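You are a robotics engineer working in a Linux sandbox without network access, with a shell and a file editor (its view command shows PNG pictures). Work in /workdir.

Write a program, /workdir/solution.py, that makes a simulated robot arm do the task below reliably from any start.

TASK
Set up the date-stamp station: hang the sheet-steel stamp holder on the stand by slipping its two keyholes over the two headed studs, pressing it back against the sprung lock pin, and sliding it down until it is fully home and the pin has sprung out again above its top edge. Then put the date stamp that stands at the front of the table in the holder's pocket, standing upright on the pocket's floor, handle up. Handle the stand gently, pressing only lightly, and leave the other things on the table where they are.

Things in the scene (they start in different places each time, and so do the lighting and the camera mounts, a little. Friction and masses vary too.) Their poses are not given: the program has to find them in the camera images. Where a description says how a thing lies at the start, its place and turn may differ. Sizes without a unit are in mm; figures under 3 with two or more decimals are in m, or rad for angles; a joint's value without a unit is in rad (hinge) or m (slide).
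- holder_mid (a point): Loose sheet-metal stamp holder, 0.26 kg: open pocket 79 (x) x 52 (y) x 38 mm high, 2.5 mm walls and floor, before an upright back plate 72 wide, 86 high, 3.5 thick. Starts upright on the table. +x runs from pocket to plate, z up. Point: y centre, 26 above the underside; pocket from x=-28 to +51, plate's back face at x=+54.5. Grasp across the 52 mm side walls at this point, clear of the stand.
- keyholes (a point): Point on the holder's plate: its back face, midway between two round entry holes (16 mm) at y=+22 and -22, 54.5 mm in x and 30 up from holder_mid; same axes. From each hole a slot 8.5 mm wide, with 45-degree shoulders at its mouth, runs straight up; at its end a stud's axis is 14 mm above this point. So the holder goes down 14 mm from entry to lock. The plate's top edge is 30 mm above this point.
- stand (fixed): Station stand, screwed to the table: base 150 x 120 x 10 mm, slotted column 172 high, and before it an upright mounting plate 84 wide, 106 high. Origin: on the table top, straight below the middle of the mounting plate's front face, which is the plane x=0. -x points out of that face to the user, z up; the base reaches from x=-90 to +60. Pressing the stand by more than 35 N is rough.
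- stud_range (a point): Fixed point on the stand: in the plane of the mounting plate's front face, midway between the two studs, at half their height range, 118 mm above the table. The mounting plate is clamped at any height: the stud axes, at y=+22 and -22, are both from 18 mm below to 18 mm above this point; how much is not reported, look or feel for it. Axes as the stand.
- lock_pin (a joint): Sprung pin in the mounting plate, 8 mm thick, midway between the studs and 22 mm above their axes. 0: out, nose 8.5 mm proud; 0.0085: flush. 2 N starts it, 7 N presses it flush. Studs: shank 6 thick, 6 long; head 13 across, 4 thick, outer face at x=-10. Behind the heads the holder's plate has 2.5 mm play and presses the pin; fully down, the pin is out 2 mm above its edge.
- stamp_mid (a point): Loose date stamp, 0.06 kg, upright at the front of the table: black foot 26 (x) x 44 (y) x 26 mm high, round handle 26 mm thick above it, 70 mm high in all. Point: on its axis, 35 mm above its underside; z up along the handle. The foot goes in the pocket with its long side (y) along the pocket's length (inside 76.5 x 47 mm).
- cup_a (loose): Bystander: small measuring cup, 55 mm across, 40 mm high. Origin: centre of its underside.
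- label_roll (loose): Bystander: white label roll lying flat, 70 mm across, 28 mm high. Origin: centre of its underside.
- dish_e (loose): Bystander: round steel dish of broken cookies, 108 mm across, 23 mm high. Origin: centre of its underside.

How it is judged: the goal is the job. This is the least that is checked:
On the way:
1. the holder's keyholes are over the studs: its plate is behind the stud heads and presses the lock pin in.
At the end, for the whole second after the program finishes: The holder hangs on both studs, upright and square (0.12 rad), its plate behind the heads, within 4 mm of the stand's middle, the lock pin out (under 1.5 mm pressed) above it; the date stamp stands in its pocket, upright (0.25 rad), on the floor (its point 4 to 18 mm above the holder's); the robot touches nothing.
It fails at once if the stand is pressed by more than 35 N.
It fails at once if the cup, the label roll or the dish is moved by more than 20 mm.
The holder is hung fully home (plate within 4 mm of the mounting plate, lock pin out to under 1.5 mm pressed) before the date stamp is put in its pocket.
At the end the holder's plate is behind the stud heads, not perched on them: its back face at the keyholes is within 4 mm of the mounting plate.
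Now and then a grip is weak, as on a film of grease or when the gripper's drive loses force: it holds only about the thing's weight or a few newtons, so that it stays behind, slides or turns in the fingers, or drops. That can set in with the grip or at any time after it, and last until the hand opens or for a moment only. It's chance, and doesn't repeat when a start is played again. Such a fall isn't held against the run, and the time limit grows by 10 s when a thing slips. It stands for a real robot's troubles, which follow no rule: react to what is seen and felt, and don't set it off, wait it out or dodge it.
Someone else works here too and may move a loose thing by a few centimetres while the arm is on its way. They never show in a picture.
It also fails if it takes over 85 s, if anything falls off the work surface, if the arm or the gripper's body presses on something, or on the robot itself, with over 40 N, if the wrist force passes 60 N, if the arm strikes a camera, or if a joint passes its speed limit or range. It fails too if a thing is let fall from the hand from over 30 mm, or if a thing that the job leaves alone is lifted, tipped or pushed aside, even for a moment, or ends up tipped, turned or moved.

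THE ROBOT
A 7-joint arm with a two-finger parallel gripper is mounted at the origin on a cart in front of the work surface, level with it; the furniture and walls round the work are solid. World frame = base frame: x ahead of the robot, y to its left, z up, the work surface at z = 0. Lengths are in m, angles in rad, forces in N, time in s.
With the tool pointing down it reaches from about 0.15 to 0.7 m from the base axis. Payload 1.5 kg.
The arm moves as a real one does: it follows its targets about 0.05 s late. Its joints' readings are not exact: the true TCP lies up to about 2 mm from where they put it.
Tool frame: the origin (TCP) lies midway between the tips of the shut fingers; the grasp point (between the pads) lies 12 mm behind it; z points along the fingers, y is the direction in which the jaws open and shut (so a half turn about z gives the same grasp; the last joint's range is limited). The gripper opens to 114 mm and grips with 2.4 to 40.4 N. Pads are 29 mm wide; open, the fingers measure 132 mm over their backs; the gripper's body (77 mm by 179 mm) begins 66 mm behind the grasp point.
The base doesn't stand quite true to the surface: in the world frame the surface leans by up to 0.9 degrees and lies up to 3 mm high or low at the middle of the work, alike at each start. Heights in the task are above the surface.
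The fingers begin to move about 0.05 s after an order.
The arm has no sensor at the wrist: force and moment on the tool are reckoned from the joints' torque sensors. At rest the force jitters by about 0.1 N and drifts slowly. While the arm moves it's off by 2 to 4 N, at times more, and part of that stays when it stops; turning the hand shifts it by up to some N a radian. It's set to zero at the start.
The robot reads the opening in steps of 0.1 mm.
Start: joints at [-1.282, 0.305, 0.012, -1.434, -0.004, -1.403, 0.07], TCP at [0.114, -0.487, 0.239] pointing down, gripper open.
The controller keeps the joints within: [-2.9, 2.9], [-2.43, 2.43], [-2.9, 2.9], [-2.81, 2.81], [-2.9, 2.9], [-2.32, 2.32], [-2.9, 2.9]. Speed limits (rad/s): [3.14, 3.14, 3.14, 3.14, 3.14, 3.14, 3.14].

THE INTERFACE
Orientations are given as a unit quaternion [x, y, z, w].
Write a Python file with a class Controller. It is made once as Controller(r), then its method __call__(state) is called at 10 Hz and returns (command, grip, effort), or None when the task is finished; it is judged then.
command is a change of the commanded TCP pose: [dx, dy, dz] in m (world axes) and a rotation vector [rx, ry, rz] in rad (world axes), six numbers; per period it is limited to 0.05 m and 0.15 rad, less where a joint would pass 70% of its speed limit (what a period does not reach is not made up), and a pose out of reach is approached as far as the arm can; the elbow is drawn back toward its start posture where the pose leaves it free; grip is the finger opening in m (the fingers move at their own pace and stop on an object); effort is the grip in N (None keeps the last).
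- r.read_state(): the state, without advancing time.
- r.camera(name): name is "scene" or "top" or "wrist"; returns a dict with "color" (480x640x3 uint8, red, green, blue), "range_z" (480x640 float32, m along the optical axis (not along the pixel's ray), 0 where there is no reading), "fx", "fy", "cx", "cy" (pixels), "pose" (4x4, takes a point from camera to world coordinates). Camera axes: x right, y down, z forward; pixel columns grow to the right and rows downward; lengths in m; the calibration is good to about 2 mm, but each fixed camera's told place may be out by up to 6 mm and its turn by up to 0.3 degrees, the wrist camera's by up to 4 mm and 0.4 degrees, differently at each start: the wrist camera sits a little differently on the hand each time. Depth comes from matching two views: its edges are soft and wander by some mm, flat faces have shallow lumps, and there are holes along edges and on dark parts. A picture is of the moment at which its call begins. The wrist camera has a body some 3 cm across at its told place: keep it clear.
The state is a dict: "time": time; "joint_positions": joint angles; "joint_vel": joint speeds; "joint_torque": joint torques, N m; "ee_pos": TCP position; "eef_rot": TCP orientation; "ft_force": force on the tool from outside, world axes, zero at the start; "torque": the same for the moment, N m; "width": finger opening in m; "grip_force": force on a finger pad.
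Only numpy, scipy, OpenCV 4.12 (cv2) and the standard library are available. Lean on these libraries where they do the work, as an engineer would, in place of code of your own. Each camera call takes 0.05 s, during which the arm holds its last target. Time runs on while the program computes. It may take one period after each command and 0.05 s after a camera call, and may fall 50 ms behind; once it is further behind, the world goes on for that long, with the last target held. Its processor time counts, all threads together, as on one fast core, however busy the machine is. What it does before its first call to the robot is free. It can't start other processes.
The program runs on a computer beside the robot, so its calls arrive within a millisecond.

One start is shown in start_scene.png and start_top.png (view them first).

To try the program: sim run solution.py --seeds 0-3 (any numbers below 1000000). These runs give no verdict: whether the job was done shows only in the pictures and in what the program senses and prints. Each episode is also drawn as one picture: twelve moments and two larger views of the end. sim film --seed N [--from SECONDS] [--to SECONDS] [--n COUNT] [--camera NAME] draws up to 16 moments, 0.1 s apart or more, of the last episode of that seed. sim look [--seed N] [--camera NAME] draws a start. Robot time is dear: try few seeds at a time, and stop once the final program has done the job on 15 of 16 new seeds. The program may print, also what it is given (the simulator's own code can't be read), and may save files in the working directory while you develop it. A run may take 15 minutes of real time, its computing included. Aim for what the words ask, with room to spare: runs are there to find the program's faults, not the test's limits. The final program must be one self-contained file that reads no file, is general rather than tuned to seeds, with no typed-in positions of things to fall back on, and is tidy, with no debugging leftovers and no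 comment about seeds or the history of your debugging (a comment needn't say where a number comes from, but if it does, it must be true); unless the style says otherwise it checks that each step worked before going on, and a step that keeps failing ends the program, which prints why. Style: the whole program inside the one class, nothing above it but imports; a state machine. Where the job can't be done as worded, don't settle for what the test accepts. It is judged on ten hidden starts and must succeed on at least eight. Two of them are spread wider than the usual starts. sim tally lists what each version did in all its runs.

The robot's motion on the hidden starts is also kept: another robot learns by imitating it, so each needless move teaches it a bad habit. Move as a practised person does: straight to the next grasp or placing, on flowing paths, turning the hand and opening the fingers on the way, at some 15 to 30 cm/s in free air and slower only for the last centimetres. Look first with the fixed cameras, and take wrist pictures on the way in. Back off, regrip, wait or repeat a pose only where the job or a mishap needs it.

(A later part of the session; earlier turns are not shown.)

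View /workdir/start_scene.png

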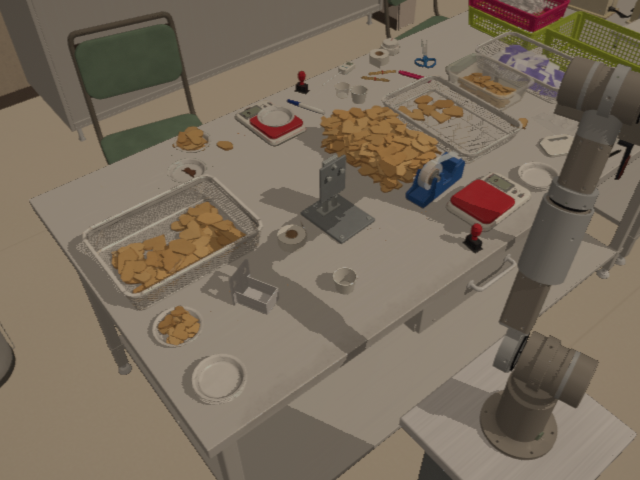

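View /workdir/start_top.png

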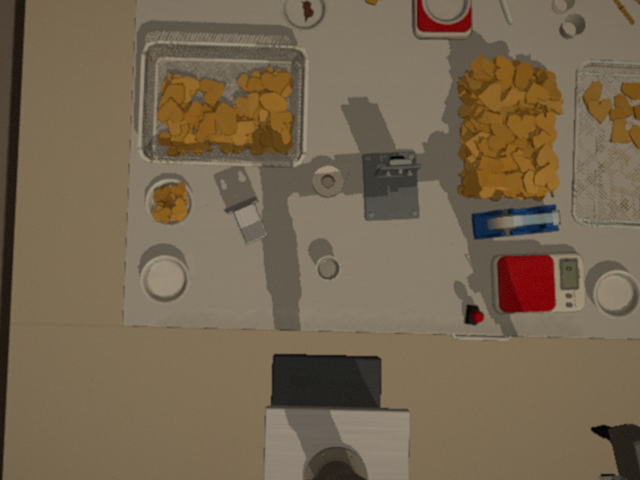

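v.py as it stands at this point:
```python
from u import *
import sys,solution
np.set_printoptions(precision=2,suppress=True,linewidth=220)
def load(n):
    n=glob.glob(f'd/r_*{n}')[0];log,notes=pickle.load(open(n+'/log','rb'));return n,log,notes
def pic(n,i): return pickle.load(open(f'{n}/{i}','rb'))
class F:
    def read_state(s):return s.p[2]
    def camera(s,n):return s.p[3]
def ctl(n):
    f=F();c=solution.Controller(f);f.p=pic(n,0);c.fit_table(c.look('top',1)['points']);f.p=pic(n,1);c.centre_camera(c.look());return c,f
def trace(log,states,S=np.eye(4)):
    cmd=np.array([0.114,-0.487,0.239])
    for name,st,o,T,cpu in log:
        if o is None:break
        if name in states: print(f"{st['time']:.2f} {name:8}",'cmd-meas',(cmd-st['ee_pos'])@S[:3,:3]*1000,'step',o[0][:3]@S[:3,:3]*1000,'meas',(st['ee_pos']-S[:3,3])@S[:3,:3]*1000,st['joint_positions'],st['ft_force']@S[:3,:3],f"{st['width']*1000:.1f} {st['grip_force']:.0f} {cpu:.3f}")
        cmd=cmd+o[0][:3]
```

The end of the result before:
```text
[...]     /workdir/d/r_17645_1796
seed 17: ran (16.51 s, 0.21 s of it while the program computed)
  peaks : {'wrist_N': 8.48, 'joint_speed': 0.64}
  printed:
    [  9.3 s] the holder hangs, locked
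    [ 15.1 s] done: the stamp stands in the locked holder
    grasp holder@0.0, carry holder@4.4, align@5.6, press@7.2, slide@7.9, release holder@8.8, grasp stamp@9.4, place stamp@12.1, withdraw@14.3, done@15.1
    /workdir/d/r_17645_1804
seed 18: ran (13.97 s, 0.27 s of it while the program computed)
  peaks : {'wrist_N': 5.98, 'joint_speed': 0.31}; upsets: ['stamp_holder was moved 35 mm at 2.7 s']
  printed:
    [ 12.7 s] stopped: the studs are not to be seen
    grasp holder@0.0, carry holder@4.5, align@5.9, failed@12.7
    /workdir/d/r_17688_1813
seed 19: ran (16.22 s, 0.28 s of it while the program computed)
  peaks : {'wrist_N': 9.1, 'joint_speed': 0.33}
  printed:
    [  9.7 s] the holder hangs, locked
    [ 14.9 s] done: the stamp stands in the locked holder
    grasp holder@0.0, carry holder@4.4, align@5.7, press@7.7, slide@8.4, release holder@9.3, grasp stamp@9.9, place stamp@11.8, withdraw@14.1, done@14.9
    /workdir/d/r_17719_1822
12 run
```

```bash
cd /workdir; python3 -c "
from v import *
ims=[]
for r in('1718','1813'):
  n,log,notes=load(r);c,f=ctl(n) if 0 else (None,None)
  for k in(2,3,4,5,6,12):
    i,H,S=notes[k];print(r,i,S[:3,3]*1000,(np.linalg.inv(S)@H@[.0545,0,.03,1])[:3]*1000)
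  f=F();c=solution.Controller(f);f.p=pic(n,i);v=c.look();ims.append(bgr(v));ims.append(hm(v))
  c.holder,c.stand=H,S
  points=v['points'];points = points[(abs(c.local(c.stand, points) - (0, 0, -0.02)) < (0.03, 0.065, 0.078)).all(1)]
  x, _, z = c.local(c.holder, points).T;points=points[(x>.0575)|(z>.063)]
  x,y,z=c.local(S,points).T;face=abs(x)<.001;print(face.sum(),np.percentile((y[face], z[face]), (0,0.4,2,98,99.6,100), axis=1).T*1000)
n,log,notes=load('1767')
for i in range(40):
  p=pic(n,i);print(i,p[0],round(p[2]['time'],2),p[2]['ee_pos'],p[2]['width'],p[2]['grip_force'])
  if i>20:break
ims+=[bgr(pic(n,i)[3]) for i in(7,8,9,11,13)]
cv2.imwrite('m.png',np.vstack([np.hstack(ims[i:i+3]) for i in(0,3,6)]))
trace(log,['carry holder','set holder down'])
"
```

View /workdir/m.png

```text
1718 10 [693.91 -58.2  103.49] [-56.18   8.97  36.7 ]
1718 11 [693.91 -58.2  103.49] [-47.     0.62  29.76]
1718 12 [693.91 -58.2  103.49] [-39.15   0.11  21.29]
1718 13 [693.91 -58.2  103.49] [-33.97  -0.22  13.14]
1718 14 [693.91 -58.2  103.49] [-30.42  -0.24   7.1 ]
1718 20 [693.91 -58.2  103.49] [-27.54   0.12   0.13]
4594 [[-57.83 -50.44 -37.89  40.59  54.33  61.  ]
 [-97.34 -94.29 -93.94  14.82  15.55  17.34]]
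1813 10 [ 551.08 -113.4   105.47] [-45.39   7.1   15.04]
1813 11 [ 551.08 -113.4   105.47] [-38.73   4.62  10.71]
1813 12 [ 551.08 -113.4   105.47] [-33.34   0.49   6.85]
1813 13 [ 551.08 -113.4   105.47] [-29.43  -2.07   3.35]
1813 14 [ 551.08 -113.4   105.47] [-27.73  -0.38   0.86]
1813 20 [ 551.08 -113.4   105.47] [-27.73   0.14   0.02]
5505 [[-59.44 -52.1  -39.88  38.66  51.35  59.29]
 [-95.86 -92.91 -92.58  15.48  16.01  16.64]]
0 survey 0.0 [ 0.12 -0.49  0.24] 0.11424 0.0
1 survey 0.05 [ 0.12 -0.49  0.24] 0.11424 0.0
2 grasp holder 2.44 [ 0.47 -0.18  0.14] 0.084048 0.0
3 grasp holder 3.09 [ 0.5  -0.16  0.1 ] 0.084048 0.0
4 grasp holder 3.44 [ 0.5  -0.16  0.06] 0.084048 0.0
5 grasp holder 4.09 [ 0.49 -0.16  0.02] 0.051918 39.89668786525726
6 carry holder 4.54 [ 0.49 -0.16  0.04] 0.051918 39.893678426742554
7 carry holder 5.19 [ 0.51 -0.06  0.09] 0.051816 39.999879598617554
8 set holder down 5.24 [ 0.51 -0.05  0.09] 0.051816 39.99818444252014
9 set holder down 5.39 [ 0.51 -0.05  0.08] 0.051816 39.99989926815033
10 set holder down 5.54 [ 0.5  -0.07  0.07] 0.051816 39.998849630355835
11 set holder down 5.69 [ 0.49 -0.07  0.06] 0.051816 39.99951481819153
12 set holder down 5.84 [ 0.48 -0.09  0.06] 0.051816 39.99966502189636
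13 set holder down 5.99 [ 0.48 -0.09  0.05] 0.051816 40.00124752521515
14 set holder down 6.14 [ 0.48 -0.09  0.03] 0.051816 39.99952733516693
15 find holder 7.29 [ 0.45 -0.08  0.11] 0.084048 0.0
16 grasp holder 7.44 [ 0.45 -0.08  0.11] 0.084048 0.0
17 grasp holder 7.89 [ 0.48 -0.09  0.09] 0.084048 0.0
18 grasp holder 8.24 [ 0.48 -0.09  0.06] 0.084048 0.0
19 grasp holder 8.89 [ 0.48 -0.09  0.02] 0.051816 39.95115280151367
20 carry holder 9.34 [ 0.48 -0.09  0.04] 0.051816 39.953434467315674
21 carry holder 9.79 [ 0.49 -0.05  0.08] 0.051816 39.95306611061096
4.09 carry holder cmd-meas [-0.25 -0.51  0.56] step [0.   0.   3.35] meas [ 494.49 -160.62   19.49] [-0.35  0.44  0.14 -1.93 -0.14 -0.58  0.13] [ 1.34 -1.01  1.86] 51.9 40 0.041
4.24 carry holder cmd-meas [ 0.74 -0.72  3.86] step [0.  0.  6.7] meas [ 493.49 -160.4    19.53] [-0.35  0.44  0.13 -1.93 -0.13 -0.58  0.13] [ 2.71 -0.69  3.43] 51.9 40 0.000
4.34 carry holder cmd-meas [ 4.49 -1.55  8.71] step [ 0.    0.   10.05] meas [ 489.74 -159.58   21.38] [-0.34  0.43  0.13 -1.93 -0.12 -0.6   0.12] [ 0.57 -0.1  -2.21] 51.9 40 0.000
4.44 carry holder cmd-meas [ 3.4  -1.16  9.82] step [ 0.   0.  13.4] meas [ 490.83 -159.96   30.31] [-0.34  0.42  0.13 -1.92 -0.12 -0.62  0.11] [-0.4  -1.93 -1.75] 51.9 40 0.000
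4.54 carry holder cmd-meas [ 1.71 -0.83  9.68] step [ 0.69  5.53 13.39] meas [ 492.53 -160.29   43.85] [-0.34  0.4   0.12 -1.91 -0.11 -0.65  0.1 ] [-0.41 -0.54 -1.78] 51.9 40 0.034
4.69 carry holder cmd-meas [2.94 2.86 9.01] step [ 1.39 11.05 10.03] meas [ 491.98 -158.46   57.91] [-0.33  0.37  0.12 -1.89 -0.1  -0.69  0.1 ] [-0.06 -1.09 -2.67] 51.9 40 0.000
4.79 carry holder cmd-meas [2.39 8.56 6.09] step [ 2.08 16.58  6.67] meas [ 493.93 -153.1    70.87] [-0.31  0.35  0.11 -1.88 -0.09 -0.71  0.1 ] [ 0.94 -3.5  -1.69] 51.9 40 0.000
4.89 carry holder cmd-meas [ 1.78 10.22  3.7 ] step [ 2.77 22.11  3.32] meas [ 496.61 -138.18   79.93] [-0.29  0.34  0.12 -1.88 -0.09 -0.73  0.12] [ 1.83 -1.37 -1.36] 51.9 40 0.000
4.99 carry holder cmd-meas [ 1.06 13.14  1.26] step [ 3.47 27.64 -0.04] meas [ 500.1  -118.99   85.69] [-0.25  0.32  0.12 -1.88 -0.1  -0.74  0.14] [ 0.66 -2.19 -0.91] 51.9 22 0.000
5.09 carry holder cmd-meas [-0.48 16.13 -1.6 ] step [ 3.47 27.64 -0.04] meas [505.11 -94.35  88.5 ] [-0.2   0.32  0.12 -1.88 -0.1  -0.74  0.18] [ 2.27 -2.48 -0.6 ] 51.8 40 0.000
5.19 set holder down cmd-meas [-0.91 13.05 -1.44] step [ -7.77 -10.8  -14.53] meas [509.01 -63.63  88.31] [-0.14  0.32  0.13 -1.88 -0.11 -0.75  0.22] [ 1.29 -1.62 -1.65] 51.8 40 0.122
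5.39 set holder down cmd-meas [-12.25 -10.99  -9.84] step [ -7.87  -8.36 -13.86] meas [512.58 -50.39  82.17] [-0.11  0.31  0.12 -1.93 -0.12 -0.67  0.24] [ 4.59 -0.79 -1.21] 51.8 40 0.106
5.54 set holder down cmd-meas [-8.75 -4.2  -8.44] step [-11.88 -11.22  -1.  ] meas [501.21 -65.53  66.92] [-0.12  0.3   0.09 -2.   -0.12 -0.56  0.22] [ 2.95 -3.53  0.47] 51.8 40 0.042
5.69 set holder down cmd-meas [-9.47 -9.9  -1.06] step [-6.21 -8.5  -1.  ] meas [490.05 -71.05  58.54] [-0.13  0.29  0.08 -2.05 -0.11 -0.5   0.18] [ 4.22 -0.97 -0.43] 51.8 40 0.049
5.84 set holder down cmd-meas [-5.34 -3.76 -1.41] step [ -0.94  -1.11 -17.94] meas [479.7  -85.69  57.88] [-0.16  0.27  0.07 -2.09 -0.09 -0.47  0.14] [ 2.75  0.37 -0.96] 51.8 40 0.047
5.99 set holder down cmd-meas [ -4.52   2.46 -12.51] step [ -0.07   2.45 -15.5 ] meas [477.95 -93.02  51.05] [-0.17  0.28  0.06 -2.11 -0.08 -0.42  0.13] [ 4.   -1.84  0.3 ] 51.8 40 0.051
6.14 set holder down cmd-meas [ -4.43   0.34 -10.97] step [ 0.02  0.17 -6.97] meas [477.79 -88.45  34.  ] [-0.15  0.31  0.05 -2.13 -0.09 -0.36  0.13] [ 2.76  0.78 -0.04] 51.8 40 0.080
8.89 carry holder cmd-meas [-0.79 -0.78  0.28] step [0.   0.   3.35] meas [479.2  -89.63  17.57] [-0.09  0.41 -0.02 -2.   -0.01 -0.54  0.05] [-0.14 -0.4   1.39] 51.8 40 0.073
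9.04 carry holder cmd-meas [-0.08 -0.81  3.62] step [0.  0.  6.7] meas [478.49 -89.6   17.59] [-0.09  0.41 -0.02 -2.   -0.01 -0.54  0.05] [2.78 0.27 1.03] 51.8 40 0.000
9.14 carry holder cmd-meas [ 5.03 -1.29  8.51] step [ 0.    0.   10.05] meas [473.37 -89.12  19.39] [-0.09  0.4  -0.02 -1.99 -0.01 -0.56  0.04] [ 0.62 -1.95 -2.17] 51.8 40 0.000
9.24 carry holder cmd-meas [ 3.78 -0.39  9.5 ] step [ 0.    0.   13.39] meas [474.62 -90.01  28.45] [-0.09  0.39 -0.02 -1.99 -0.01 -0.58  0.04] [ 2.03 -1.   -2.9 ] 51.8 40 0.000
9.34 carry holder cmd-meas [2.15 0.03 9.51] step [ 1.86  4.74 13.38] meas [476.26 -90.43  41.83] [-0.09  0.36 -0.03 -1.97 -0.   -0.62  0.04] [ 1.5  -1.41 -3.28] 51.8 40 0.052
9.49 carry holder cmd-meas [3.84 2.67 9.1 ] step [ 3.72  9.47 10.01] meas [476.42 -88.33  55.62] [-0.08  0.34 -0.03 -1.96 -0.   -0.66  0.05] [-1.71 -0.59 -2.46] 51.8 40 0.000
9.59 carry holder cmd-meas [2.89 5.41 6.57] step [ 5.58 14.21  6.65] meas [481.09 -81.6   68.16] [-0.07  0.33 -0.03 -1.94 -0.01 -0.69  0.07] [ 1.85 -0.27 -3.01] 51.8 40 0.001
9.69 carry holder cmd-meas [3.56 8.55 4.26] step [ 7.44 18.95  3.29] meas [486.   -70.53  77.12] [-0.04  0.32 -0.03 -1.92 -0.02 -0.71  0.09] [ 2.48 -3.35 -2.21] 51.8 40 0.000
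```

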